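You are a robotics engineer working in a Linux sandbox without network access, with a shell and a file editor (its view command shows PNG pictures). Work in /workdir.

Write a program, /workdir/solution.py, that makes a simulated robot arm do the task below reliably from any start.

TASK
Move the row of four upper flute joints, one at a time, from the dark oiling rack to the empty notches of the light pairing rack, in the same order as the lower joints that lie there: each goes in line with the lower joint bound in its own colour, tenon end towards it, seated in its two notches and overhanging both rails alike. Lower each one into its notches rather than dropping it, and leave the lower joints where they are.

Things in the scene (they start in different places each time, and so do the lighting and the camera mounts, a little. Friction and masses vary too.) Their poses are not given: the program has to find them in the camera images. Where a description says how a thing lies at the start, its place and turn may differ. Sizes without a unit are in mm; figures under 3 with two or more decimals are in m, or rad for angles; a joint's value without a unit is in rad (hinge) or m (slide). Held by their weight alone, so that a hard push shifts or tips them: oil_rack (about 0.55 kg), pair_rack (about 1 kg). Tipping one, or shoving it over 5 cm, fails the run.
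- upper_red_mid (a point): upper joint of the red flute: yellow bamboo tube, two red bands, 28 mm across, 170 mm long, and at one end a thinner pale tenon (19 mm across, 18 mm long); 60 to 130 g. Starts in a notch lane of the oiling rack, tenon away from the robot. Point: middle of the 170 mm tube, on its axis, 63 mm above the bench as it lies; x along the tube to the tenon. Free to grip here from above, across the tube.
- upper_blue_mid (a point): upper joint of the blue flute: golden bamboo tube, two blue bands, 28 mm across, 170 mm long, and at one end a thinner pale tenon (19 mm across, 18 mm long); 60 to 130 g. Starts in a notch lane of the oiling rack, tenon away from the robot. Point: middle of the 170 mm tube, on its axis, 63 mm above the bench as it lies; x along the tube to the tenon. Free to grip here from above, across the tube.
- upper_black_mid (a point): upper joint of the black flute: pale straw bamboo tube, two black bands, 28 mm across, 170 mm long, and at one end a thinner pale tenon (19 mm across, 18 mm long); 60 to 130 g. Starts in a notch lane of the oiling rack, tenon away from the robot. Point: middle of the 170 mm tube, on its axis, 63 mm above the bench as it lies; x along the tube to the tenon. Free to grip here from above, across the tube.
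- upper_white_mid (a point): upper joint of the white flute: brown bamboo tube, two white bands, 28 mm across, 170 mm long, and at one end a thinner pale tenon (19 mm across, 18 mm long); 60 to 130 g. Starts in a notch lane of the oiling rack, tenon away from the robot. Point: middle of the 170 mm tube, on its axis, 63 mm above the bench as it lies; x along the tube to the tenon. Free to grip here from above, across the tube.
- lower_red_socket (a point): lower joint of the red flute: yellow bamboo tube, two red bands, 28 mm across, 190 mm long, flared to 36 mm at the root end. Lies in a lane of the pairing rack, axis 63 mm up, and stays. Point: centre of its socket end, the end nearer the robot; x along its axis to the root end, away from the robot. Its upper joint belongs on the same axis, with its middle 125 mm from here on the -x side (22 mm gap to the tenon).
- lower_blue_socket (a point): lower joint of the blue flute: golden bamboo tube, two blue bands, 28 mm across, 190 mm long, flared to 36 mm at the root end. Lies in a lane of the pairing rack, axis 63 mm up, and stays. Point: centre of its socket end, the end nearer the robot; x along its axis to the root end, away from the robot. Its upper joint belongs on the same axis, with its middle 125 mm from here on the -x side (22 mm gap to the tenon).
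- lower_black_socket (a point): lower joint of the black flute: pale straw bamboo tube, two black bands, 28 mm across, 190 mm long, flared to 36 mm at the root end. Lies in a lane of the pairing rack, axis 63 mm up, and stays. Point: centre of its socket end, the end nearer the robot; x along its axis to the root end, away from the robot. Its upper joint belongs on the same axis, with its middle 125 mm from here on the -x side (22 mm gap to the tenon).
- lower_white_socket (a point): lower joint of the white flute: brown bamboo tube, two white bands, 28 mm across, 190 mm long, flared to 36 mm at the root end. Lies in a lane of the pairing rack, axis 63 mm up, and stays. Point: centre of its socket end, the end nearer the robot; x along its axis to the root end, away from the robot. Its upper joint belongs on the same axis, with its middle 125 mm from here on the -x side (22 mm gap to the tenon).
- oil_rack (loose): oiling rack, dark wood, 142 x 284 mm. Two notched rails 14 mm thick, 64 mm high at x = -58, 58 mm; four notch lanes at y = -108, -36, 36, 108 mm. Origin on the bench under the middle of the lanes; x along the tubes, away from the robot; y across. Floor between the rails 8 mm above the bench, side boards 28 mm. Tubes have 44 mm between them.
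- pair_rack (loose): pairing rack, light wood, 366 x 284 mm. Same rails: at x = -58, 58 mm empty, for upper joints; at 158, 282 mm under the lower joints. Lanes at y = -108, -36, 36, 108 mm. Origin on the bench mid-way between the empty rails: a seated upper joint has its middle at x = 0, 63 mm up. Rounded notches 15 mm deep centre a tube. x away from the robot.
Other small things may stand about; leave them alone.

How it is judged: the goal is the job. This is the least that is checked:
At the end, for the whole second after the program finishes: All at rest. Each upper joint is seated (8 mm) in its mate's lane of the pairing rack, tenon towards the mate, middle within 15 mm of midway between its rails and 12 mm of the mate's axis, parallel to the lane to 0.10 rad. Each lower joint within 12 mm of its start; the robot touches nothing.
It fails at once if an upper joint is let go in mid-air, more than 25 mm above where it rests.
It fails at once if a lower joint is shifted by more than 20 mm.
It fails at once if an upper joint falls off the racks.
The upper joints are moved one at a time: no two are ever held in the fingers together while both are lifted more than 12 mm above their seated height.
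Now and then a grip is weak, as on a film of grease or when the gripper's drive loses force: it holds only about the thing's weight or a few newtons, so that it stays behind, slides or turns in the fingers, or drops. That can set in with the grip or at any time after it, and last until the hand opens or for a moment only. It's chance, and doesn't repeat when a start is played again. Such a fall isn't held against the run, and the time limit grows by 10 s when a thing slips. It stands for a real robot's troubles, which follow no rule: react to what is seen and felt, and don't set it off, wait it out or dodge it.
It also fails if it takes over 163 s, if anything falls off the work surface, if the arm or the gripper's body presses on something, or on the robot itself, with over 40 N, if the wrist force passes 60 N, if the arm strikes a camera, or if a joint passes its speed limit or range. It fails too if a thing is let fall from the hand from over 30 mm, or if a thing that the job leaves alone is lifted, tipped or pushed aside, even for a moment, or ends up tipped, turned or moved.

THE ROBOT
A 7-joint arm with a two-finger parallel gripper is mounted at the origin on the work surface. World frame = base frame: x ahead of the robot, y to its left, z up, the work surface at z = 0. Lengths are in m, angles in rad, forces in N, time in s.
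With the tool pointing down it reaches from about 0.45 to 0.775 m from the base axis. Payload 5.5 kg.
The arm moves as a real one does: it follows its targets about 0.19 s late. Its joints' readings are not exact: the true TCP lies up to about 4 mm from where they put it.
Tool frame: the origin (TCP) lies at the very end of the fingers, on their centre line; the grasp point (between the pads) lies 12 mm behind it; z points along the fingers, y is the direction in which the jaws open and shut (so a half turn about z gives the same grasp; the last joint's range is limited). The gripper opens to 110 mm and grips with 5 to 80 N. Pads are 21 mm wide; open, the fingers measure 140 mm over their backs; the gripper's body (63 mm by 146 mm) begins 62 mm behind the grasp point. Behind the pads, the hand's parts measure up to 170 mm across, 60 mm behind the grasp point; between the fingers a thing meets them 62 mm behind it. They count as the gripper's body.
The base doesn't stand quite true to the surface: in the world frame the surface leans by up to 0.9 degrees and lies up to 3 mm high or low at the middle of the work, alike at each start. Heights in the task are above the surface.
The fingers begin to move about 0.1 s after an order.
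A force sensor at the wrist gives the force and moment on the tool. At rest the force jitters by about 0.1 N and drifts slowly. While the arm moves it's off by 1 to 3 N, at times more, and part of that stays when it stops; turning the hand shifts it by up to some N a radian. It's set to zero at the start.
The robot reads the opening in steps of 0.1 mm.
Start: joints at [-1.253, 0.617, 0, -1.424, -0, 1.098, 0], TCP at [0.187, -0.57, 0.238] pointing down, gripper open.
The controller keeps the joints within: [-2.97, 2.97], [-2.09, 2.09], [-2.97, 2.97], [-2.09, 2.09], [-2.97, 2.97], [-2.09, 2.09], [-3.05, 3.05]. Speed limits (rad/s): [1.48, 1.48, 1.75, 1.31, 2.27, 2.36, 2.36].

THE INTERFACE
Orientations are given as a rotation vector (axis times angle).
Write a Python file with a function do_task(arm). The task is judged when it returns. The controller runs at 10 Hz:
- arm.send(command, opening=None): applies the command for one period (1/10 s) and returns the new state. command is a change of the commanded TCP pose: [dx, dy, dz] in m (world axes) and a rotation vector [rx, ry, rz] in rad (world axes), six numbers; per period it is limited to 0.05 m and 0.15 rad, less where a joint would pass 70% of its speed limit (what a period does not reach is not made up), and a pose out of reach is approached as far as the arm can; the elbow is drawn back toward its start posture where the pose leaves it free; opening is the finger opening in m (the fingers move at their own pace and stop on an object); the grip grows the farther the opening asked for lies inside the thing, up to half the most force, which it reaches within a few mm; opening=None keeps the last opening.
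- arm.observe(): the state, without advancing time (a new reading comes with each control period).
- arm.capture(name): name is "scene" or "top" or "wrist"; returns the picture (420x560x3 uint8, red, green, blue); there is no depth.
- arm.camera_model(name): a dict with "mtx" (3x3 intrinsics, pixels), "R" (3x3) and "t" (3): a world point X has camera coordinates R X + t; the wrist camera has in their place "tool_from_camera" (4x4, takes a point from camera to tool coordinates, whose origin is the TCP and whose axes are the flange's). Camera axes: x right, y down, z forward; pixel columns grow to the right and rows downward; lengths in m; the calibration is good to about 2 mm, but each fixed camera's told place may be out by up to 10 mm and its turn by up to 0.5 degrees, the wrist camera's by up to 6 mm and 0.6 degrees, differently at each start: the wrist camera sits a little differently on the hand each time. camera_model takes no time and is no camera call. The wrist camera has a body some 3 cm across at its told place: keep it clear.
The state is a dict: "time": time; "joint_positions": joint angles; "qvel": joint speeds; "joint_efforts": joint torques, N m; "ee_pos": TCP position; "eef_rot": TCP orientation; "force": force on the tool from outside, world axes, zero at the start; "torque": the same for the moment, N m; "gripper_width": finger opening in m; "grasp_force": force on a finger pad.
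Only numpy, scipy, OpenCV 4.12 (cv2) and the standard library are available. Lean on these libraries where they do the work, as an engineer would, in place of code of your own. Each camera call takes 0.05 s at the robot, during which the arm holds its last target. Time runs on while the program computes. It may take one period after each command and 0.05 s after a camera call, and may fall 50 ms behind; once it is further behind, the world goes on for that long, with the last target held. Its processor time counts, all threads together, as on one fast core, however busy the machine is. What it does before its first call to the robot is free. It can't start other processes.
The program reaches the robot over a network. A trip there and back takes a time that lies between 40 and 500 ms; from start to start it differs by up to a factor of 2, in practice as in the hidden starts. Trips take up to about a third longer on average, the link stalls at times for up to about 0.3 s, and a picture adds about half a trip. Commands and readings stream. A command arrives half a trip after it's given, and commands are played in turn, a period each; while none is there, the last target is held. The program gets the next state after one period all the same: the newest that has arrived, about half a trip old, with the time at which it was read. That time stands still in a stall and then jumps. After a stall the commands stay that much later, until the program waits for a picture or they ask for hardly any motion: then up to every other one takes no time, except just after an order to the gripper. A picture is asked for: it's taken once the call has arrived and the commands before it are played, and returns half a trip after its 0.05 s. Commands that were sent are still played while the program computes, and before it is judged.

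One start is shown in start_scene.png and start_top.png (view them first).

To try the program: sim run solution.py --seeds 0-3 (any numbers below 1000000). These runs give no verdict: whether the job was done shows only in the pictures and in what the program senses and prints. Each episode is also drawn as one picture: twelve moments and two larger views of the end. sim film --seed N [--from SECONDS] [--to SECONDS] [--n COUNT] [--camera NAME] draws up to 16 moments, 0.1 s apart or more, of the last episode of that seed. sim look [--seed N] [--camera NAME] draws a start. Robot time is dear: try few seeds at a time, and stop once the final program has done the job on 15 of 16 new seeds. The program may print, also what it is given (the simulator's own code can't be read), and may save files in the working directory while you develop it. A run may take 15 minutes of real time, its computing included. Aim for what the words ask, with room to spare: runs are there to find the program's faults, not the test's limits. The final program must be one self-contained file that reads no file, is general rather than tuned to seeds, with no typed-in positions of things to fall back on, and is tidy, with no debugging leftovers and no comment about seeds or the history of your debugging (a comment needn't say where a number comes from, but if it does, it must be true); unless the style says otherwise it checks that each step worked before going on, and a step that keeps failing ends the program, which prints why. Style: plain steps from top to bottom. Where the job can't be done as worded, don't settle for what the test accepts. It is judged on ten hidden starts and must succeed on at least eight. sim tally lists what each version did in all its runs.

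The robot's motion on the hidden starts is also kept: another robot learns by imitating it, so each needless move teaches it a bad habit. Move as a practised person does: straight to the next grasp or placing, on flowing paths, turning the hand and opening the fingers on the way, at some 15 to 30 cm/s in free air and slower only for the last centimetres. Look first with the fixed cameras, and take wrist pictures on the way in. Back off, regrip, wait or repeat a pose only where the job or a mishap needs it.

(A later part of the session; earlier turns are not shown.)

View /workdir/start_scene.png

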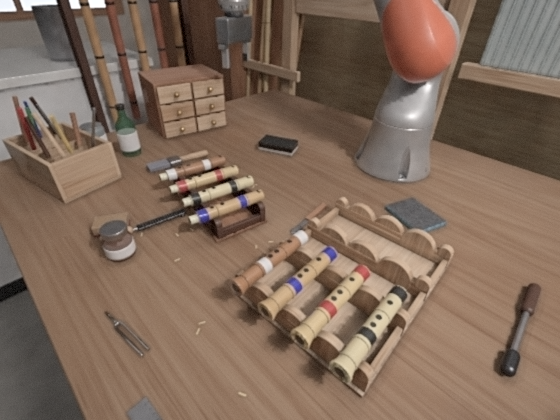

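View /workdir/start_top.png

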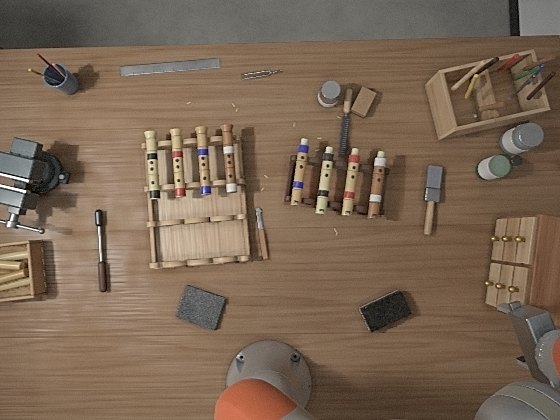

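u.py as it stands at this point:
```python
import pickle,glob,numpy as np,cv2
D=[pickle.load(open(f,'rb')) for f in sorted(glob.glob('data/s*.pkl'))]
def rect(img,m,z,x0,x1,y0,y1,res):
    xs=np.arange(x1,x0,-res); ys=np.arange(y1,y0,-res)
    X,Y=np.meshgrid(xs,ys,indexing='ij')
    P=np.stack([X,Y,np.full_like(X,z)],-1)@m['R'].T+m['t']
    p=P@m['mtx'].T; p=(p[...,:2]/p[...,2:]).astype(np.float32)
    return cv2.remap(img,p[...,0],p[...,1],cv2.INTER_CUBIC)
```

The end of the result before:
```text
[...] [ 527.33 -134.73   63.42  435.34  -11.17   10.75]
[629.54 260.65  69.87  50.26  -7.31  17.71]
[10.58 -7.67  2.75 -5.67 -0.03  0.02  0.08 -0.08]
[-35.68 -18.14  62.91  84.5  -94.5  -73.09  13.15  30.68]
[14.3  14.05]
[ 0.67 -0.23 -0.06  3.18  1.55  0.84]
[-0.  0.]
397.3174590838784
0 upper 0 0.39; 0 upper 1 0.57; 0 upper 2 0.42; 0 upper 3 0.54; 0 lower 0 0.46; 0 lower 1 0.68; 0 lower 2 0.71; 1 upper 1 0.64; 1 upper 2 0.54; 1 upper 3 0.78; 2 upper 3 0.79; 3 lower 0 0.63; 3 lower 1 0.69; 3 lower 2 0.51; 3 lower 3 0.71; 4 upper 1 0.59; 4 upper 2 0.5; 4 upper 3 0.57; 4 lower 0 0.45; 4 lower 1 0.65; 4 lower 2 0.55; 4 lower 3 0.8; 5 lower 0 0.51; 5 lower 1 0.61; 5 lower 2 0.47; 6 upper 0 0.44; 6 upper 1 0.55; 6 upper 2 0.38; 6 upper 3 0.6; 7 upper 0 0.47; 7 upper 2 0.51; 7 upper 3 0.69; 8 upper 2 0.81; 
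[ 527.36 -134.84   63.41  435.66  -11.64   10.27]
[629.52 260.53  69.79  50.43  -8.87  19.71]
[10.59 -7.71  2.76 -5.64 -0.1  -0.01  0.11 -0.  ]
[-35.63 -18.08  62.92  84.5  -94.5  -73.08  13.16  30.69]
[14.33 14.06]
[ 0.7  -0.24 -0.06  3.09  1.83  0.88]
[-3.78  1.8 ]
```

```bash
cd /workdir; cat > solution.py <<'E'
"""Move four upper flute joints from the oiling rack into line with their mates on the pairing rack.

Poses are arrays (x, y, z, yaw, pitch, roll) in m and rad. A joint's pose is that of the middle of
its tube. The hand's pose is that of the fingertips, with x towards the wrist camera and z up.
"""
from itertools import product

import cv2
import numpy as np
from scipy.ndimage import maximum_filter
from scipy.optimize import least_squares, linear_sum_assignment
from scipy.spatial.transform import Rotation

cv2.setNumThreads(1)

# Joints and racks
RADIUS = 0.014
BAND_RADIUS = 0.0143
HALF_LENGTH = {"upper": 0.085, "lower": 0.095}
BANDS = {"upper": [(-0.0357, -0.0181), (0.0629, 0.0845)], "lower": [(-0.0945, -0.0731), (0.0132, 0.0307)]}
BAND_RGB = {"red": (180, 75, 72), "blue": (72, 70, 162), "black": (60, 60, 58), "white": (205, 205, 200)}
BAMBOO_RGB = {"red": (196, 175, 128), "blue": (192, 162, 116), "black": (198, 187, 145), "white": (163, 122, 88)}
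TENON_RGB = (220, 213, 185)
COLOURS = list(BAND_RGB)
LANES = np.array([-0.108, -0.036, 0.036, 0.108])
SEAT_HEIGHT = 0.063
SEAT_TO_MATE = 0.220          # from the middle of a seated upper joint to the middle of its mate

# Hand
PAD_HALF_WIDTH = 0.0105
FINGER_THICKNESS = 0.015
HAND_FROM_TOOL = np.diag([-1.0, 1.0, -1.0, 1.0])
OPEN, SHUT = 0.056, 0.020
GRIP_DEPTH = 0.013            # fingertips below the tube's axis
BALANCE_POINT = 0.003         # the tenon puts the weight a little ahead of the middle
LIGHT_GRIP = 6.5              # N: lets a seated tube slide in the pads instead of loading the wrist

# Motion
PERIOD = 0.1
FAST, NEAR, CREEP, TURN = 0.27, 0.14, 0.02, 0.9
HOVER = 0.078                 # fingertips above their gripping height for the wrist picture
LIFT = 0.055
SURVEY_HEIGHT = 0.30
TRIES = 5

# Search
CELL = 0.004
WORK_AREA = ((0.58, 0.0), (0.30, 0.46))   # centre and half size of the bench area in front of the arm


class Failure(Exception):
    """The job cannot go on."""


# ---------------------------------------------------------------------------------- geometry

def make_pose(position, yaw=0.0, pitch=0.0, roll=0.0):
    return np.array([*position, yaw, pitch, roll], float)


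def frame(pose):
    matrix = np.eye(4)
    matrix[:3, :3] = Rotation.from_euler("ZYX", pose[3:]).as_matrix()
    matrix[:3, 3] = pose[:3]
    return matrix


def apply(matrix, points):
    return np.asarray(points) @ matrix[:3, :3].T + matrix[:3, 3]


def shifted(pose, x=0.0, y=0.0, z=0.0):
    """The pose moved along its own axes."""
    return make_pose(apply(frame(pose), [x, y, z]), *pose[3:])


def raised(pose, height):
    return pose + [0, 0, height, 0, 0, 0]


def grid(*axes):
    return np.stack(np.meshgrid(*axes), -1).reshape(-1, len(axes))


# ------------------------------------------------------------------------------------ vision

def features(rgb):
    """Brightness and two colour-contrast channels."""
    r, g, b = np.moveaxis(np.float32(rgb) / 128, -1, 0)
    return np.stack([(r + g + b) / 3, 2 * (r - g), 0.75 * (r + g) - 1.5 * b], -1)


class View:
    """A picture, the camera that took it, and a mask of the pixels that nothing hides."""

    def __init__(self, image, mtx, camera_from_world):
        self.features = cv2.GaussianBlur(features(image), (0, 0), 0.7)
        self.mtx, self.camera_from_world = mtx, camera_from_world
        self.eye = np.linalg.inv(camera_from_world)[:3, 3]
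        self.clear = np.zeros(image.shape[:2], np.uint8)
        self.clear[3:-3, 3:-3] = 1

    def project(self, points):
        rays = apply(self.camera_from_world, points) @ self.mtx.T
        return rays[..., :2] / np.maximum(rays[..., 2:], 1e-3)

    def sample(self, pixels):
        pixels = np.float32(pixels)
        return (cv2.remap(self.features, pixels, None, cv2.INTER_LINEAR),
                cv2.remap(self.clear, pixels, None, cv2.INTER_NEAREST) > 0)


def pattern(kind, colour, along):
    """The colours of a joint at the given places along its axis."""
    rgb = np.tile(BAMBOO_RGB[colour], (len(along), 1))
    rgb[along > HALF_LENGTH[kind]] = TENON_RGB
    for start, end in BANDS[kind]:
        rgb[(along >= start) & (along <= end)] = BAND_RGB[colour]
    return features(rgb)


def match_maps(view, kind, colours, guess, reach):
    """Slide each colour's pattern about the guessed pose: the places tried, and a map of scores per colour."""
    nx, ny = np.ceil(np.divide(reach, CELL)).astype(int)
    x, y = np.meshgrid(np.arange(-nx - 24, nx + 25) * CELL, np.arange(-ny - 3, ny + 4) * CELL)
    places = apply(frame(guess), np.dstack([x, y, np.zeros_like(x)]))
    plan, clear = view.sample(view.project(places + [0, 0, RADIUS / 2]))
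    plan[~clear] = features(BAMBOO_RGB["blue"])
    scores = []
    for colour in colours:
        strip = pattern(kind, colour, (np.arange(49 * 4) - 97.5) * CELL / 4).reshape(49, 4, 3).mean(1)
        scores.append(cv2.matchTemplate(plan, np.tile(strip, (7, 1, 1)), cv2.TM_CCOEFF_NORMED))
    return places[3:-3, 24:-24], np.array(scores) * clear[3:-3, 24:-24]


def likeness(view, kind, colour, pose):
    """Correlation of the visible part of a joint's surface with the pattern of that colour."""
    eye = apply(np.linalg.inv(frame(pose)), view.eye)
    along = np.arange(-0.084, 0.085, 0.002)
    x, angle = np.meshgrid(along, np.arctan2(eye[2], eye[1]) + np.array([-0.6, 0.6]))
    surface = np.dstack([x, RADIUS * np.cos(angle), RADIUS * np.sin(angle)])
    seen, clear = view.sample(view.project(apply(frame(pose), surface)))
    if clear.mean() < 0.4:
        return 0.0
    seen, expected = seen[clear], np.tile(pattern(kind, colour, along), (2, 1, 1))[clear]
    seen, expected = seen - seen.mean(0), expected - expected.mean(0)
    return (seen * expected).sum() / (np.linalg.norm(seen) * np.linalg.norm(expected) + 1e-6)


def tube_outline(kind, eye, lane=0.0):
    """(point, tangent) pairs on a tube's two sides and on its bands' edges, as seen from eye."""
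    facing = np.arctan2(eye[2], eye[1] - lane)
    side = np.arccos(RADIUS / max(np.hypot(eye[2], eye[1] - lane), RADIUS))
    edges = []
    for x, a in product(np.arange(-0.082, 0.082, 0.004), (facing - side, facing + side)):
        r = BAND_RADIUS if any(start < x < end for start, end in BANDS[kind]) else RADIUS
        edges.append([(x, lane + r * np.cos(a), r * np.sin(a)), (1, 0, 0)])
    for x, a in product(np.ravel(BANDS[kind]), facing + np.linspace(-0.9, 0.9, 9)):
        edges.append([(x, lane + BAND_RADIUS * np.cos(a), BAND_RADIUS * np.sin(a)), (0, -np.sin(a), np.cos(a))])
    return np.array(edges)


def fit_outline(view, outline, guess, sigma, reaches=(7, 5, 3.5, 2.5)):
    """Pull an outline onto the picture's edges, searching less far (in pixels) each round.

    sigma is how uncertain each part of the guess is. Returns the pose and the share of the
    visible outline that lies on an edge.
    """
    pose = guess
    for reach in reaches:
        points, tangents = outline(apply(np.linalg.inv(frame(pose)), view.eye)).swapaxes(0, 1)
        pixels = view.project(apply(frame(pose), points))
        ahead = view.project(apply(frame(pose), points + 0.001 * tangents)) - pixels
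        normals = ahead[:, ::-1] * [1, -1] / np.linalg.norm(ahead, axis=1, keepdims=True)
        offsets = np.arange(-reach - 1, reach + 1.1, 0.25)
        across, clear = view.sample(pixels[:, None] + offsets[:, None] * normals[:, None])
        contrast = np.linalg.norm(across[:, 8:] - across[:, :-8], axis=2)
        best, visible = contrast.argmax(1), clear.all(1)
        weight = np.minimum(contrast.max(1) / 0.3, 1) * (visible & (best > 0) & (best < contrast.shape[1] - 1))
        targets = pixels + offsets[4:-4][best, None] * normals

        def misfit(trial):
            return ((view.project(apply(frame(trial), points)) - targets) * normals).sum(1)

        def residuals(trial):
            error = misfit(trial) / (reach / 4)
            return np.r_[weight * np.sign(error) * np.sqrt(np.log1p(error ** 2)), (trial - guess) / sigma]

        pose = least_squares(residuals, pose, x_scale=sigma, method="lm", xtol=1e-4, ftol=1e-4).x
    on_edge = (np.abs(misfit(pose)) < 1.2) & (weight > 0.2)
    return pose, on_edge.sum() / max(visible.sum(), 30)


def find_row(view, kind, guesses, reach, keep_off=()):
    """Find four joints side by side. Returns the row's pose and, lane by lane, each colour's pose."""
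    pitch = round((LANES[1] - LANES[0]) / CELL)
    slack = 5 if kind == "upper" else 1       # cells by which a joint may lie out of line
    rows = []
    for guess in guesses:
        places, scores = match_maps(view, kind, COLOURS, guess, np.add(reach, (0, LANES[-1])))
        for pose in keep_off:
            scores[:, np.linalg.norm(places - pose[:3], axis=2) < 0.11] = 0
        near = maximum_filter(scores.max(0), (1, 2 * slack + 1))
        total = sum(near[lane * pitch:len(near) - (3 - lane) * pitch] for lane in range(4))
        rows.append((total.max(), np.unravel_index(total.argmax(), total.shape), places, scores, guess))
    _, (j, i), places, scores, guess = max(rows, key=lambda row: row[0])
    window = np.s_[j:j + 3 * pitch + 1:pitch, max(i - slack, 0):i + slack + 1]
    places, scores = places[window], scores[(slice(None), *window)]
    joints = {}
    for lane, c in zip(*linear_sum_assignment(scores.max(2).T, maximize=True)):
        joints[COLOURS[c]] = make_pose(places[lane, scores[c, lane].argmax()], *guess[3:])
    return np.mean(list(joints.values()), 0), joints


def find_upper(view, colour, guesses, reach, sigma, keep_off=()):
    """The pose of one upper joint near any of the guesses, or None if it is not to be seen there."""
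    candidates = []
    for guess in guesses:
        places, (scores,) = match_maps(view, "upper", [colour], guess, reach)
        for pose in keep_off:
            scores[np.abs(apply(np.linalg.inv(frame(pose)), places) / [0.1, 0.018, 1]).max(2) < 1] = 0
        best = np.unravel_index(scores.argmax(), scores.shape)
        candidates.append((scores[best], make_pose(places[best], *guess[3:])))
    found, best_score = None, 0.0
    for _, start in sorted(candidates, key=lambda c: -c[0])[:10]:
        pose, support = fit_outline(view, lambda eye: tube_outline("upper", eye), start, sigma)
        like = {c: likeness(view, "upper", c, pose) for c in COLOURS}
        if support > 0.5 and like[colour] > 0.65 and like[colour] == max(like.values()):
            if support * like[colour] > best_score:
                found, best_score = pose, support * like[colour]
            if best_score > 0.75:
                break
    return found


# ------------------------------------------------------------------------------------- robot

class Robot:
    """Smooth hand motion, the gripper and the cameras."""

    def __init__(self, arm):
        self.arm = arm
        self.state = arm.observe()
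        self.target = self.pose()
        self.wrist = arm.camera_model("wrist")
        self.hand_from_camera = HAND_FROM_TOOL @ self.wrist["tool_from_camera"]

    def pose(self):
        rotation = Rotation.from_rotvec(self.state["eef_rot"]) * Rotation.from_matrix(HAND_FROM_TOOL[:3, :3])
        return make_pose(self.state["ee_pos"], *rotation.as_euler("ZYX"))

    def step(self, target, opening=None):
        turn = Rotation.from_euler("ZYX", target[3:]) * Rotation.from_euler("ZYX", self.target[3:]).inv()
        self.state = self.arm.send(np.r_[target[:3] - self.target[:3], turn.as_rotvec()], opening)
        self.target = target

    def wait(self, periods, opening=None, until=lambda: False):
        for _ in range(periods):
            self.step(self.target, opening)
            if until():
                return True
        return False

    def move(self, *legs, opening=None, until=lambda: False):
        """Pass through (pose, speed) legs with rounded corners. True if `until` cut the move short."""
        poses, times = [self.target], [0.0]
        for pose, speed in legs:
            change = pose - poses[-1]
            times.append(times[-1] + max(np.linalg.norm(change[:3]) / speed, np.linalg.norm(change[3:]) / TURN))
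            poses.append(pose)
        ticks = np.linspace(0, times[-1], int(np.ceil(times[-1] / PERIOD)) + 1)
        if len(ticks) < 2:
            return False
        window = np.hanning(7)[1:-1]
        steps = np.transpose([np.convolve(np.diff(np.interp(ticks, times, axis)), window / window.sum())
                              for axis in np.transpose(poses)])
        for target in self.target + steps.cumsum(0):
            self.step(target, opening)
            if until():
                return True
        return False

    def holding(self):
        return self.state["gripper_width"] > SHUT + 0.004

    def look_fixed(self, name):
        model = self.arm.camera_model(name)
        camera_from_world = np.vstack([np.column_stack([model["R"], model["t"]]), [0, 0, 0, 1]])
        return View(self.arm.capture(name), model["mtx"], camera_from_world)

    def look(self, in_hand=False):
        """A wrist picture with the hand's own parts masked, in world or in hand coordinates."""
        if not in_hand:
            self.wait(2)
        image = self.arm.capture("wrist")
        self.state = self.arm.observe()
        hand = np.eye(4) if in_hand else frame(self.pose())
        view = View(image, self.wrist["mtx"], np.linalg.inv(hand @ self.hand_from_camera))
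        if not in_hand:
            inner = self.state["gripper_width"] / 2
            for side in (-1, 1):
                finger = grid([-0.012, 0.012], side * (inner + np.array([-0.001, 0.016])), [-0.001, 0.075])
                cv2.fillConvexPoly(view.clear, cv2.convexHull(np.int32(view.project(apply(hand, finger)))), 0)
        view.clear[int(view.project(apply(hand, [0.021, 0, 0.074]))[1]):] = 0
        return view

    def calibrate_wrist_camera(self):
        """Find how the camera really sits from the outline of the open fingertips."""
        camera = self.hand_from_camera[:3, 3]
        view = View(self.arm.capture("wrist"), self.wrist["mtx"], np.linalg.inv(self.hand_from_camera))
        edges = []
        for y in np.array([-0.5, 0.5]) * self.state["gripper_width"]:
            edges += [[(x, y, 0) - camera, (1, 0, 0)] for x in np.linspace(-0.008, 0.008, 12)]
            edges += [[(-PAD_HALF_WIDTH, y, z) - camera, (0, 0, 1)] for z in np.linspace(0.003, 0.018, 12)]
            edges += [[(PAD_HALF_WIDTH, y + np.sign(y) * d, 0) - camera, (0, 1, 0)]
                      for d in np.linspace(0.002, 0.012, 8)]
        pose, support = fit_outline(view, lambda eye: np.array(edges), make_pose(camera),
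                                    np.repeat([0.004, 0.006], 3), reaches=(18, 10, 5, 2.5))
        if support > 0.6:
            self.hand_from_camera = frame(make_pose(camera)) @ np.linalg.inv(frame(pose)) @ self.hand_from_camera
        else:
            print("The fingertips were not seen clearly; using the wrist camera's told mount.")


# --------------------------------------------------------------------------------- the bench

class Bench:
    """What is known of the racks and joints, first from the overhead camera."""

    def __init__(self, top):
        centre, reach = WORK_AREA
        guesses = [make_pose([*centre, SEAT_HEIGHT], yaw) for yaw in np.arange(-0.6, 0.61, 0.1)]
        reach = np.subtract(reach, (0, LANES[-1]))
        self.lower_row, lowers = find_row(top, "lower", guesses, reach)
        _, uppers = find_row(top, "upper", guesses, reach, keep_off=lowers.values())
        self.lane = dict(zip(lowers, LANES))
        sigma = np.array([0.01, 0.01, 0.001, 0.1, 0.005, 1e-4])
        for kind, joints in (("lower", lowers), ("upper", uppers)):
            for colour, guess in joints.items():
                joints[colour], _ = fit_outline(top, lambda eye: tube_outline(kind, eye), guess, sigma, (3, 2, 1.5))
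                if likeness(top, kind, colour, joints[colour]) < 0.55:
                    raise Failure(f"the overhead camera does not show the {colour} {kind} joint")
        self.uppers = uppers
        self.oil_row = np.mean(list(uppers.values()), 0)
        self.lower_row = np.mean(list(lowers.values()), 0)

    def lower(self, colour):
        return shifted(self.lower_row, y=self.lane[colour])

    def seat(self, colour):
        return shifted(self.lower(colour), x=-SEAT_TO_MATE)

    def measure_lowers(self, view):
        """Refine the row of lower joints from a wrist picture. False if too little of it shows."""
        guess, _ = find_row(view, "lower", [self.lower_row], (0.028, 0.028))
        guess[4:] = 0
        row, support = fit_outline(view, lambda eye: np.vstack([tube_outline("lower", eye, y) for y in LANES]),
                                   guess, np.array([0.01, 0.01, 0.01, 0.05, 0.008, 0.008]))
        seen = sum(likeness(view, "lower", c, shifted(row, y=y)) > 0.7 for c, y in self.lane.items())
        if support < 0.5 or seen < 2:
            return False
        self.lower_row = row
        return True

    def seated(self, colour):
        upper, seat = self.uppers[colour], self.seat(colour)
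        offset = apply(np.linalg.inv(frame(seat)), upper[:3])
        return np.all(np.abs(offset) < (0.008, 0.008, 0.007)) and np.all(np.abs(upper - seat)[3:5] < 0.07)

    def others(self, colour):
        return [pose for c, pose in self.uppers.items() if c != colour] + [self.lower(c) for c in COLOURS]


# ------------------------------------------------------------------------------------- steps

LOOSE = np.array([0.01, 0.01, 0.01, 0.1, 0.1, 1e-4])


def survey(robot, bench, first):
    """On the way to the first joint, measure the pairing rack with the wrist camera."""
    rough = bench.lower_row
    towards = bench.uppers[first][1] - rough[1]
    for sideways in (0.18, 0.0):
        spot = [rough[0] - 0.08, rough[1] + np.sign(towards) * sideways, SURVEY_HEIGHT]
        robot.move((make_pose(spot, (rough[3] + bench.oil_row[3]) / 2), FAST), opening=OPEN)
        if bench.measure_lowers(robot.look()):
            break
    else:
        raise Failure("the wrist camera does not show the lower joints")
    error = make_pose([*(bench.lower_row - rough)[:2], 0])
    bench.oil_row = bench.oil_row + error
    bench.uppers = {colour: pose + error for colour, pose in bench.uppers.items()}


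def travel(robot, goal, opening=None):
    """Rise clear of the joints, if need be, and go on to the goal."""
    rise = raised(robot.target, max(0.0, SEAT_HEIGHT + LIFT - robot.target[2]))
    robot.move((rise, NEAR), (goal, FAST), opening=opening)


def grip_pose(tube):
    return make_pose(shifted(tube, x=BALANCE_POINT)[:3] - [0, 0, GRIP_DEPTH], tube[3])


def pick(robot, bench, colour):
    """Look at the joint from just above, reach down and grip it. True if it is in the fingers."""
    travel(robot, raised(grip_pose(bench.uppers[colour]), HOVER), OPEN)
    tube = find_upper(robot.look(), colour, [bench.uppers[colour]], (0.02, 0.02), LOOSE)
    if tube is None:
        return False
    bench.uppers[colour] = tube
    grip = grip_pose(tube)
    robot.move((raised(grip, 0.04), NEAR), (grip, NEAR))
    return robot.wait(15, SHUT, until=lambda: robot.state["grasp_force"] > 15) and robot.holding()


def carry(robot, bench, colour):
    """Lift the joint and take it over its notches. Returns its pose in the hand, or None if it is lost."""
    above = raised(grip_pose(bench.seat(colour)), LIFT)
    if robot.move((raised(robot.target, LIFT), NEAR), (above, FAST), until=lambda: not robot.holding()):
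        return None
    view = robot.look(in_hand=True)
    if not robot.holding():
        return None
    expected = make_pose([-BALANCE_POINT, 0, GRIP_DEPTH])
    sigma = np.array([0.01, 0.002, 0.005, 0.01, 0.1, 1e-4])
    return find_upper(view, colour, [expected], (0.012, 0.0), sigma)


def set_down(robot, bench, colour, held):
    """Lower the joint until the notches bear it, and let go. True if it is then seen seated."""
    seat = bench.seat(colour)
    along = -held[0] / np.cos(held[4])
    goal = make_pose(shifted(seat, x=along)[:3] - [0, 0, shifted(held, x=along)[2]], seat[3])
    free = robot.state["force"][2]
    light = robot.state["gripper_width"] + 0.00035

    def borne():
        return robot.state["force"][2] - free > 4

    robot.move((raised(goal, 0.006), NEAR), (raised(goal, -0.001), CREEP),
               until=lambda: robot.target[2] < goal[2] + 0.02)
    robot.move((raised(goal, -0.001), CREEP * 2), opening=light)
    for _ in range(4):
        if robot.wait(4, until=borne):
            break
        robot.step(raised(robot.target, -0.002))
    robot.wait(1, OPEN)
    tube = find_upper(robot.look(), colour, [seat], (0.02, 0.02), LOOSE)
    if tube is None:
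        return False
    bench.uppers[colour] = tube
    return bench.seated(colour)


def pair_joints(robot):
    bench = Bench(robot.look_fixed("top"))
    robot.calibrate_wrist_camera()
    order = sorted(COLOURS, key=lambda colour: abs(bench.uppers[colour][1] - bench.lower_row[1]))
    survey(robot, bench, order[0])
    for colour in order:
        if not pick(robot, bench, colour):
            raise Failure("pick")
        held = carry(robot, bench, colour)
        if held is None:
            raise Failure("carry")
        if not set_down(robot, bench, colour, held):
            raise Failure("set")
    travel(robot, make_pose([*shifted(bench.lower_row, x=-0.17)[:2], SURVEY_HEIGHT], bench.lower_row[3]))
    robot.look()


def do_task(arm):
    try:
        pair_joints(Robot(arm))
    except Failure as reason:
        print(f"Stopped: {reason}.")
E
cat > t5.py <<'E'
from u import *
import solution as S, time
np.set_printoptions(suppress=True,linewidth=200,precision=3)
for d in D:
    class A:
        def observe(s): return d['state']
        def camera_model(s,n): return d[n+'_m']
        def capture(s,n): return d[n]
    r=S.Robot(A()); t=time.time(); v=r.look_fixed('top'); b=S.Bench(v); t1=time.time(); r.calibrate_wrist_camera()
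    print(round(t1-t,2),round(time.time()-t1,2),list(b.lane),list(b.uppers),b.oil_row[[0,1,3]],b.lower_row[[0,1,3]],np.hypot(*b.seat(list(b.lane)[1])[:2]).round(3),'\n   ',
     np.array([S.likeness(v,'upper',c,p) for c,p in b.uppers.items()]),np.array([S.likeness(v,'lower',c,b.lower(c)) for c in b.lane]),np.array([S.apply(np.linalg.inv(S.frame(b.oil_row)),p[:3])[:2] for p in b.uppers.values()]).T.ravel())
E
python t5.py
```

```text
0.75 0.01 ['black', 'white', 'blue', 'red'] ['blue', 'black', 'white', 'red'] [ 0.522 -0.137 -0.198] [0.645 0.192 0.037] 0.452 
    [0.891 0.878 0.863 0.851] [0.927 0.898 0.914 0.882] [ 0.001 -0.002  0.003 -0.003 -0.108 -0.036  0.036  0.108]
0.69 0.01 ['blue', 'black', 'red', 'white'] ['red', 'black', 'blue', 'white'] [ 0.533 -0.13   0.435] [0.637 0.268 0.051] 0.473 
    [0.833 0.858 0.9   0.848] [0.886 0.894 0.864 0.831] [ 0.01  -0.007  0.003 -0.006 -0.108 -0.036  0.036  0.108]
0.69 0.01 ['red', 'black', 'blue', 'white'] ['blue', 'red', 'black', 'white'] [ 0.456 -0.196  0.099] [0.682 0.183 0.019] 0.484 
    [0.878 0.834 0.839 0.835] [0.859 0.825 0.86  0.802] [ 0.001  0.002  0.    -0.004 -0.108 -0.036  0.036  0.108]
0.69 0.01 ['black', 'white', 'blue', 'red'] ['red', 'blue', 'black', 'white'] [0.493 0.195 0.112] [ 0.709 -0.172  0.045] 0.537 
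    [0.809 0.873 0.837 0.814] [0.789 0.792 0.854 0.774] [ 0.004  0.006 -0.004 -0.006 -0.108 -0.036  0.036  0.108]
0.68 0.01 ['red', 'white', 'blue', 'black'] ['red', 'white', 'blue', 'black'] [0.404 0.143 0.325] [ 0.643 -0.248 -0.079] 0.498 
    [0.828 0.864 0.895 0.87 ] [0.81  0.827 0.868 0.846] [-0.01   0.     0.001  0.008 -0.109 -0.036  0.036  0.109]
0.69 0.01 ['black', 'white', 'red', 'blue'] ['white', 'blue', 'red', 'black'] [ 0.447 -0.13  -0.114] [ 0.592  0.276 -0.105] 0.453 
    [0.793 0.869 0.816 0.83 ] [0.881 0.825 0.82  0.865] [ 0.004  0.004 -0.003 -0.005 -0.107 -0.036  0.036  0.107]
0.68 0.01 ['white', 'blue', 'red', 'black'] ['red', 'blue', 'white', 'black'] [ 0.472 -0.194 -0.022] [ 0.729  0.179 -0.031] 0.529 
    [0.796 0.881 0.85  0.817] [0.805 0.853 0.762 0.773] [-0.005  0.013 -0.003 -0.005 -0.108 -0.036  0.036  0.108]
0.67 0.01 ['red', 'black', 'white', 'blue'] ['red', 'blue', 'black', 'white'] [ 0.567 -0.152  0.11 ] [ 0.629  0.185 -0.031] 0.437 
    [0.837 0.913 0.913 0.884] [0.902 0.922 0.893 0.884] [ 0.002 -0.003  0.005 -0.004 -0.108 -0.036  0.036  0.108]
0.68 0.01 ['black', 'red', 'blue', 'white'] ['blue', 'white', 'red', 'black'] [0.55  0.256 0.369] [ 0.675 -0.181  0.079] 0.515 
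    [0.841 0.743 0.773 0.808] [0.816 0.809 0.864 0.774] [-0.001 -0.001  0.007 -0.005 -0.109 -0.036  0.036  0.109]
0.7 0.01 ['black', 'red', 'white', 'blue'] ['red', 'black', 'white', 'blue'] [0.524 0.252 0.252] [ 0.694 -0.127  0.098] 0.513 
    [0.776 0.799 0.753 0.832] [0.738 0.733 0.697 0.749] [-0.005  0.003  0.001  0.002 -0.109 -0.036  0.036  0.109]
0.72 0.01 ['white', 'blue', 'red', 'black'] ['blue', 'white', 'red', 'black'] [0.512 0.062 0.083] [ 0.598 -0.284 -0.085] 0.481 
    [0.847 0.733 0.693 0.793] [0.772 0.849 0.795 0.82 ] [-0.001 -0.001 -0.005  0.007 -0.108 -0.036  0.036  0.109]
0.69 0.01 ['red', 'white', 'black', 'blue'] ['white', 'red', 'black', 'blue'] [ 0.495 -0.22   0.199] [ 0.647  0.133 -0.088] 0.44 
    [0.817 0.787 0.829 0.848] [0.649 0.597 0.602 0.679] [ 0.004 -0.003  0.002 -0.004 -0.108 -0.036  0.036  0.108]
```

```bash
cd /workdir; cat >> t5.py <<'E'
    print('    r',np.array([np.hypot(*b.seat(c)[:2]) for c in b.lane]),np.array([np.hypot(*p[:2]) for p in b.uppers.values()]))
E
python t5.py | grep ' r '
cat > wrap.py <<'E'

# ---- development logging
import pickle, os, time as _t
np.set_printoptions(suppress=True, linewidth=200, precision=4)
_inner = do_task
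LOG = {'steps': [], 'pics': []}
class Spy:
    def __init__(s, arm): s.a = arm
    def observe(s): return s.a.observe()
    def camera_model(s, n):
        m = s.a.camera_model(n); LOG[n] = m; return m
    def send(s, c, o=None):
        st = s.a.send(c, o); LOG['steps'].append((np.array(c), o, st)); return st
    def capture(s, n):
        im = s.a.capture(n); LOG['pics'].append((n, im, s.a.observe())); return im
_fu = find_upper
def find_upper(view, colour, guesses, *a, **k):
    t = _t.process_time(); r = _fu(view, colour, guesses, *a, **k)
    tm = LOG['pics'][-1][2]['time']
    LOG.setdefault('finds', []).append((len(LOG['pics']) - 1, colour, guesses, a, k, view.camera_from_world, view.clear, r))
    if r is None: print('%.1f' % tm, colour, 'NOT FOUND', len(guesses))
    else:
        _, sup = fit_outline(view, lambda e: tube_outline('upper', e), r, np.full(6, 1e-5), (2.5,))
        print('%.1f' % tm, colour, 'at', (r[:5] * 1000).round(0), 'off', (apply(np.linalg.inv(frame(guesses[0])), r[:3]) * 1000).round(1), ((r - guesses[0])[3:5] * 1000).round(0), 'like %.2f sup %.2f cpu %.2f' % (likeness(view, 'upper', colour, r), sup, _t.process_time() - t))
    return r
_ml = Bench.measure_lowers
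def _ml2(self, view):
    a = self.lower_row; ok = _ml(self, view); print('lowers', ok, (self.lower_row * 1000).round(1), ((self.lower_row - a) * 1000).round(1)); return ok
Bench.measure_lowers = _ml2
def do_task(arm):
    try: _inner(Spy(arm))
    finally:
        name = 'logs/r%05d.pkl' % (abs(LOG['top']['t'][0] * 1e6) % 1e5)
        pickle.dump(LOG, open(name, 'wb')); print(name)
E
cat > go.sh <<'E'
cat solution.py ${2:-/dev/null} wrap.py > dev.py; sim run dev.py --seeds $1
E
sh go.sh 0
```

```text
    r [0.436 0.452 0.478 0.513] [0.557 0.541 0.542 0.541]
    r [0.448 0.473 0.508 0.549] [0.629 0.566 0.529 0.483]
    r [0.469 0.484 0.509 0.542] [0.558 0.516 0.48  0.45 ]
    r [0.573 0.537 0.509 0.49 ] [0.516 0.528 0.537 0.563]
    r [0.535 0.498 0.469 0.449] [0.432 0.43  0.433 0.452]
    r [0.409 0.453 0.504 0.559] [0.499 0.477 0.458 0.455]
    r [0.512 0.529 0.556 0.591] [0.554 0.536 0.495 0.477]
    r [0.414 0.437 0.469 0.51 ] [0.637 0.598 0.58  0.553]
    r [0.556 0.515 0.481 0.457] [0.608 0.604 0.617 0.618]
    r [0.549 0.513 0.485 0.467] [0.565 0.578 0.59  0.614]
    r [0.525 0.481 0.445 0.419] [0.523 0.515 0.514 0.538]
    r [0.42  0.44  0.47  0.508] [0.614 0.561 0.524 0.484]
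seed 0: ran (44.85 s, 0.65 s of it while the program computed)
  peaks (forces smoothed over 0.04 s; joint_speed as a share of its limit): {'wrist_N': 32.03, 'joint_speed': 0.43}
  printed:
    lowers True [628.5 263.4  70.6  56.2  -6.6  15.6] [-8.1 -4.1  7.5  5.4 -6.  15.6]
    6.6 white at [476. -39.  66. 440. -41.] off [ 1.7 -1.3  2.4] [  5. -41.] like 0.90 sup 0.79 cpu 0.02
    10.6 white at [ -2.  -0.  11.  -1. -22.] off [ 0.6 -0.2 -1.7] [ -1. -22.] like 0.82 sup 0.57 cpu 0.01
    12.8 white at [403. 359.  70.  48. -29.] off [ 0.1 -0.2 -0.8] [ -8. -22.] like 0.91 sup 0.77 cpu 0.02
    15.8 blue at [ 514. -102.   64.  440.   -9.] off [ 1.6 -2.3  0.5] [ 6. -9.] like 0.95 sup 0.96 cpu 0.02
    19.3 blue at [ -2.  -0.  12.  -0. -14.] off [ 0.6 -0.3 -1. ] [ -0. -14.] like 0.90 sup 0.72 cpu 0.02
    21.9 blue at [415. 143.  66.  53. -11.] off [-0.  -0.7 -1.5] [-3. -4.] like 0.96 sup 0.78 cpu 0.02
    24.8 black at [ 535. -172.   62.  436.   19.] off [ 1.6 -2.1 -0.7] [ 2. 19.] like 0.89 sup 0.88 cpu 0.02
    29.0 black at [-2. -0. 12. -0. -3.] off [ 0.6 -0.3 -1. ] [-0. -3.] like 0.68 sup 0.68 cpu 0.01
    31.6 black at [411. 214.  67.  53.   3.] off [ 0.1 -0.8 -1.4] [-3. 10.] like 0.89 sup 0.68 cpu 0.02
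    34.8 red at [ 583. -230.   63.  440.   -8.] off [ 2.3 -3.  -0.6] [ 2. -9.] like 0.91 sup 0.97 cpu 0.02
    39.3 red at [-3. -0. 15. -0. 23.] off [ 0.2 -0.4  2.2] [-0. 23.] like 0.83 sup 0.61 cpu 0.02
    41.4 red at [407. 287.  69.  55. -18.] off [ 0.4 -0.4 -0.8] [ -2. -12.] like 0.92 sup 0.74 cpu 0.02
    logs/r30076.pkl
seed 0 drawn, picture: /workdir/pics/film_16_0.png
1 run
```

View /workdir/pics/film_16_0.png

```bash
cd /workdir; cat > show.py <<'E'
import pickle,sys,numpy as np
np.set_printoptions(suppress=True,linewidth=200)
L=pickle.load(open(sys.argv[1],'rb')); a,b=map(float,sys.argv[2:4])
for c,o,s in L['steps']:
    if a<=s['time']<=b: print('%.2f'%s['time'],(c[:3]*1000).round(1),o and round(o,5),(s['ee_pos']*1000).round(1),s['force'].round(1),round(s['gripper_width']*1000,1),round(s['grasp_force'],1),s['joint_positions'][3].round(2))
E
python show.py logs/r30076.pkl 6.5 14; python show.py logs/r30076.pkl 39 42
```

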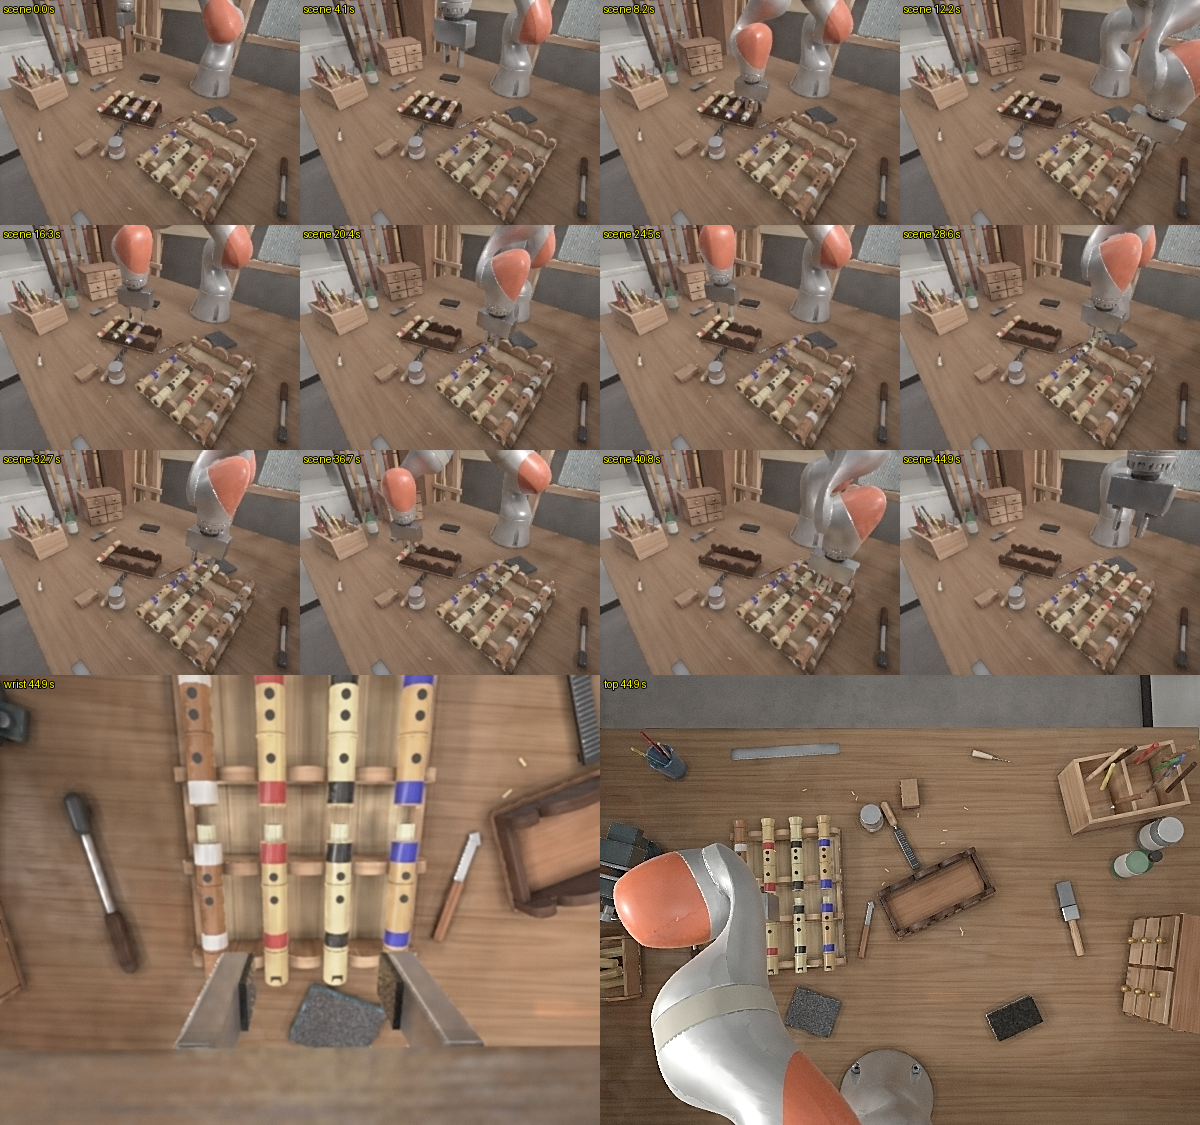

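```text
6.72 [ 0.1 -0.  -1. ] None [476.7 -37.2 128.5] [-4.4 -3.1  0. ] 56.0 0.0 -1.89
6.81 [ 0.2 -0.1 -4.2] None [476.6 -37.3 128.3] [-4.4 -3.1 -0. ] 56.0 0.0 -1.89
6.91 [ 0.5 -0.1 -8.4] None [476.7 -37.4 128. ] [-4.7 -2.8  0.5] 56.0 0.0 -1.89
7.00 [  0.6  -0.1 -11.5] None [476.8 -37.4 126.6] [-4.6 -3.1  0.4] 56.0 0.0 -1.89
7.11 [  0.4  -0.1 -12.6] None [477.  -37.4 122.6] [-4.7 -2.8  1.2] 56.0 0.0 -1.89
7.21 [  0.2  -0.  -12.6] None [477.5 -37.5 115.4] [-4.7 -3.   0.7] 56.0 0.0 -1.89
7.32 [  0.   -0.  -11.5] None [478.  -37.6 104.8] [-4.  -2.9  0.5] 56.0 0.0 -1.89
7.41 [ 0.   0.  -8.4] None [478.4 -37.7  94.2] [-4.7 -2.6  0.4] 56.0 0.0 -1.89
7.51 [ 0.   0.  -4.2] None [478.7 -37.7  82.3] [-4.6 -2.9 -0.4] 56.0 0.0 -1.89
7.61 [ 0.  0. -1.] None [478.7 -37.8  71.3] [-4.5 -3.2 -1. ] 56.0 0.0 -1.89
7.71 [0. 0. 0.] 0.02 [478.7 -37.8  62.8] [-4.5 -2.6 -0.8] 56.0 0.0 -1.89
7.81 [0. 0. 0.] 0.02 [478.6 -37.8  57.3] [-4.1 -3.  -0.9] 56.0 0.0 -1.89
7.90 [0. 0. 0.] 0.02 [478.6 -37.8  54.8] [-4.3 -2.9 -0.1] 49.2 0.0 -1.89
8.01 [0. 0. 0.] 0.02 [478.6 -37.8  53.5] [-8.1 -2.6 16.2] 27.3 40.0 -1.89
8.12 [0.  0.  1.2] None [478.7 -37.8  53.4] [-11.7  -1.8  28.7] 27.3 40.0 -1.89
8.21 [0.  0.  4.6] None [478.7 -37.8  53.4] [-12.6  -1.6  32.1] 27.3 40.0 -1.89
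8.31 [0.  0.  9.3] None [478.7 -37.8  53.5] [-9.3 -2.1 15.2] 27.3 40.0 -1.89
8.41 [-0.   0.1 12.7] None [478.6 -37.8  54.8] [-4.5 -3.4 -1.8] 27.3 40.0 -1.89
8.51 [-0.5  2.5 12.6] None [478.6 -37.8  59. ] [-4.5 -2.3 -2.3] 27.3 40.0 -1.89
8.61 [-1.7  9.2  9.2] None [478.6 -37.8  66.9] [-4.4 -4.2 -2.8] 27.3 40.0 -1.89
8.71 [-3.3 17.9  4.7] None [478.6 -37.2  77.5] [-4.3 -4.7 -0.6] 27.3 40.0 -1.89
8.80 [-4.5 24.3  1.4] None [478.2 -34.5  87.6] [-3.7 -4.1 -1.3] 27.3 40.0 -1.89
8.91 [-4.8 26.4  0.3] None [476.6 -25.5  97.5] [-4.2 -5.7 -0.1] 27.3 40.0 -1.9
9.01 [-4.8 26.4  0.3] None [474.1 -10.1 103.4] [-3.9 -4.8  0.5] 27.3 40.0 -1.91
9.10 [-4.8 26.4  0.3] None [470.8   9.  106.3] [-5.  -4.5 -0.8] 27.3 40.0 -1.92
9.21 [-4.8 26.4  0.3] None [466.2  35.1 108. ] [-5.3 -4.7 -2.3] 27.3 40.0 -1.93
9.31 [-4.8 26.4  0.3] None [461.7  60.6 108.8] [-4.4 -4.  -1.7] 27.3 40.0 -1.93
9.41 [-4.8 26.4  0.3] None [456.9  86.6 109.3] [-4.9 -3.1  0.6] 27.3 40.0 -1.93
9.45 [-4.8 26.4  0.3] None [454.9  97.5 109.4] [-4.1 -2.8 -0.1] 27.3 40.0 -1.93
9.61 [-4.8 26.4  0.3] None [447.3 139.  110. ] [-2.5 -2.   0.7] 27.3 40.0 -1.92
9.71 [-4.8 26.4  0.3] None [442.9 162.  110.3] [-4.8 -3.2 -1.9] 27.3 40.0 -1.91
9.81 [-4.8 26.4  0.3] None [438.7 185.2 110.6] [-4.4 -3.3 -1.4] 27.3 40.0 -1.9
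9.91 [-4.8 26.4  0.3] None [434.2 210.1 110.9] [-4.6 -1.6 -2.2] 27.3 40.0 -1.88
10.01 [-4.4 24.2  0.3] None [429.5 235.9 111.2] [-5.1 -1.1 -2.8] 27.3 40.0 -1.86
10.11 [-3.2 17.6  0.2] None [424.7 262.1 111.6] [-3.5 -3.  -1.8] 27.3 40.0 -1.83
10.20 [-1.6  8.8  0.1] None [420.4 286.  111.9] [-4.7 -0.8 -2.1] 27.3 40.0 -1.8
10.31 [-0.4  2.2  0. ] None [415.3 312.7 112.2] [-4.4 -2.  -1.1] 27.3 40.0 -1.76
10.71 [-0.  -0.  -1.1] None [406.1 357.  112.7] [-4.  -1.8 -0.8] 27.3 40.0 -1.7
10.80 [-0.1 -0.  -4.6] None [405.9 358.2 112.8] [-4.4 -2.  -0.9] 27.3 40.0 -1.7
10.91 [-0.1 -0.  -9.2] None [405.8 358.8 112.4] [-3.8 -2.  -0.8] 27.3 40.0 -1.7
11.01 [ -0.2  -0.  -12.1] None [405.8 359.  110.5] [-4.  -2.  -0.5] 27.3 40.0 -1.7
11.11 [ -0.1  -0.  -11.1] None [405.7 359.1 105.6] [-4.1 -2.6 -0.7] 27.3 40.0 -1.7
11.21 [-0.  -0.  -0.3] 0.0277 [405.7 359.1  97.4] [-4.4 -1.1 -1.2] 27.3 40.0 -1.7
11.31 [-0.  -0.  -1.1] 0.0277 [405.5 359.1  87.4] [-4.1 -2.5 -1.7] 27.3 40.0 -1.7
11.41 [-0.  -0.  -2.2] 0.0277 [405.3 359.   80. ] [-3.7 -2.6 -2.9] 27.8 9.3 -1.7
11.51 [-0. -0. -3.] 0.0277 [405.3 359.   76.3] [-4.  -1.9 -2. ] 27.8 5.5 -1.7
11.61 [-0.  -0.  -3.2] 0.0277 [405.2 359.   73.9] [-4.3 -2.  -0.9] 27.8 5.4 -1.7
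11.71 [-0. -0. -3.] 0.0277 [405.2 359.   71.5] [-3.9 -2.1 -0.9] 27.8 5.4 -1.7
11.81 [-0.  -0.  -2.2] 0.0277 [405.2 359.   68.7] [-4.1 -2.1 -1. ] 27.8 5.4 -1.7
11.92 [-0.  -0.  -1.1] 0.0277 [405.2 359.   65.5] [-3.3 -1.9 -0.9] 27.8 5.4 -1.7
12.01 [-0.  -0.  -0.3] 0.0277 [405.2 359.   63. ] [-4.1 -2.3 -1.8] 27.8 5.4 -1.7
12.11 [0. 0. 0.] None [405.1 359.   60.9] [-3.9 -1.9 -1.2] 27.8 5.4 -1.7
12.20 [0. 0. 0.] None [405.1 358.9  59.6] [-4.  -6.4  5.4] 27.8 5.4 -1.7
12.30 [0. 0. 0.] 0.056 [405.2 358.7  59. ] [-4.5 -6.4  5. ] 27.8 5.4 -1.7
12.41 [0. 0. 0.] None [405.2 358.7  58.7] [-4.7 -6.8  6.5] 27.8 5.4 -1.7
12.51 [0. 0. 0.] None [405.2 358.9  58.6] [-4.  -1.3 -0. ] 39.4 0.0 -1.7
12.87 [0.  0.  1.2] 0.056 [405.2 359.   58.5] [-3.9 -1.8  0.2] 56.0 0.0 -1.7
12.96 [0.  0.  4.6] 0.056 [405.2 359.   58.5] [-3.8 -1.8  0.1] 56.0 0.0 -1.7
13.07 [0.  0.  9.2] 0.056 [405.1 359.   58.8] [-3.6 -1.6 -0.2] 56.0 0.0 -1.7
13.17 [ 0.   0.  12.7] 0.056 [405.1 359.   60.6] [-4.2 -1.9 -0.5] 56.0 0.0 -1.7
13.27 [ 0.4 -1.5 13. ] 0.056 [405.1 359.   65.2] [-4.6 -1.5 -1.2] 56.0 0.0 -1.7
13.36 [ 1.6 -6.6 10.4] 0.056 [405.1 359.   72.5] [-3.4 -2.1 -0.9] 56.0 0.0 -1.7
13.47 [  3.5 -14.6   6.3] 0.056 [405.3 358.6  84.1] [-4.9 -1.1  0.4] 56.0 0.0 -1.7
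13.57 [  5.2 -21.8   2.7] 0.056 [405.9 356.3  95.6] [-4.7 -0.4  0.1] 56.0 0.0 -1.7
13.66 [  6.  -25.2   0.9] 0.056 [407.5 350.1 104.7] [-4.7 -0.5  0.6] 56.0 0.0 -1.71
13.77 [  6.2 -25.9   0.6] 0.056 [411.  336.1 112.3] [-5.  -0.7  2. ] 56.0 0.0 -1.73
13.88 [  6.2 -25.9   0.6] 0.056 [416.3 315.2 116.6] [-5.2 -0.8 -0.1] 56.0 0.0 -1.76
13.97 [  6.2 -25.9   0.6] 0.056 [421.5 294.1 118.5] [-5.4 -1.6  1.8] 56.0 0.0 -1.78
39.08 [-0.7  2.1  0. ] None [422.5 252.6 111.2] [-4.7  0.7 -0.9] 27.3 40.0 -1.85
39.45 [-0. -0. -1.] None [410.4 285.6 111.7] [-4.5 -1.8 -0.3] 27.3 40.0 -1.83
39.54 [-0.  -0.  -4.2] None [410.  286.5 111.7] [-4.1 -1.8 -0.8] 27.3 40.0 -1.83
39.64 [-0.  -0.  -8.3] None [409.9 286.9 111.3] [-3.7 -1.5 -0.3] 27.3 40.0 -1.83
39.74 [ -0.   -0.  -11.5] None [409.9 287.1 109.6] [-4.  -2.1 -0.4] 27.3 40.0 -1.83
39.84 [ -0.   -0.  -11.7] None [409.9 287.2 105.9] [-4.3 -1.8 -0. ] 27.3 40.0 -1.83
39.94 [-0.  -0.  -9.2] None [409.9 287.2  98.9] [-3.4 -1.9 -0.5] 27.3 40.0 -1.83
40.04 [-0.  -0.  -0.3] 0.0277 [409.9 287.3  89.3] [-4.6 -1.2 -1. ] 27.3 40.0 -1.83
40.14 [-0. -0. -1.] 0.0277 [409.8 287.2  79.1] [-4.  -2.  -1.4] 27.3 40.0 -1.83
40.24 [-0. -0. -2.] 0.0277 [409.6 287.1  71.4] [-4.4 -2.2 -1.3] 27.7 10.9 -1.83
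40.34 [-0.  -0.  -2.8] 0.0277 [409.6 287.1  67.6] [-3.9 -1.9 -1.1] 27.8 5.5 -1.83
40.44 [-0.  -0.  -2.8] 0.0277 [409.7 287.1  65.3] [-4.2 -1.6 -0.7] 27.8 5.4 -1.83
40.54 [-0. -0. -2.] 0.0277 [409.6 287.1  63. ] [-3.6 -1.8 -0.5] 27.8 5.4 -1.83
40.64 [-0. -0. -1.] 0.0277 [409.6 287.2  60.4] [-3.9 -2.  -0.2] 27.8 5.4 -1.83
40.74 [-0.  -0.  -0.3] 0.0277 [409.6 287.2  57.9] [-4.1 -1.9 -0.7] 27.8 5.4 -1.83
40.83 [0. 0. 0.] None [409.6 287.1  56.1] [-5.  -6.5  8.9] 27.8 5.4 -1.83
40.95 [0. 0. 0.] 0.056 [409.7 287.   54.7] [-5.  -5.6 10.9] 27.8 5.4 -1.83
41.04 [0. 0. 0.] None [409.7 287.   54.2] [-4.8 -5.4 11.5] 27.8 5.4 -1.83
41.14 [0. 0. 0.] None [409.7 287.2  53.8] [-4.3 -1.7 -0. ] 36.9 0.0 -1.83
41.51 [0.  0.  1.1] None [409.6 287.2  53.5] [-3.8 -1.8 -0. ] 56.0 0.0 -1.83
41.60 [0.  0.  4.5] None [409.6 287.1  53.6] [-3.8 -1.8 -0.1] 56.0 0.0 -1.83
41.71 [0.  0.  9.1] None [409.6 287.2  53.9] [-3.9 -1.8 -0.5] 56.0 0.0 -1.83
41.82 [ 0.   0.  12.5] None [409.6 287.1  55.9] [-4.3 -2.  -1.1] 56.0 0.0 -1.83
41.92 [ 0.2 -0.1 13.9] None [409.6 287.1  60.7] [-4.1 -2.9 -0.7] 56.0 0.0 -1.83
```

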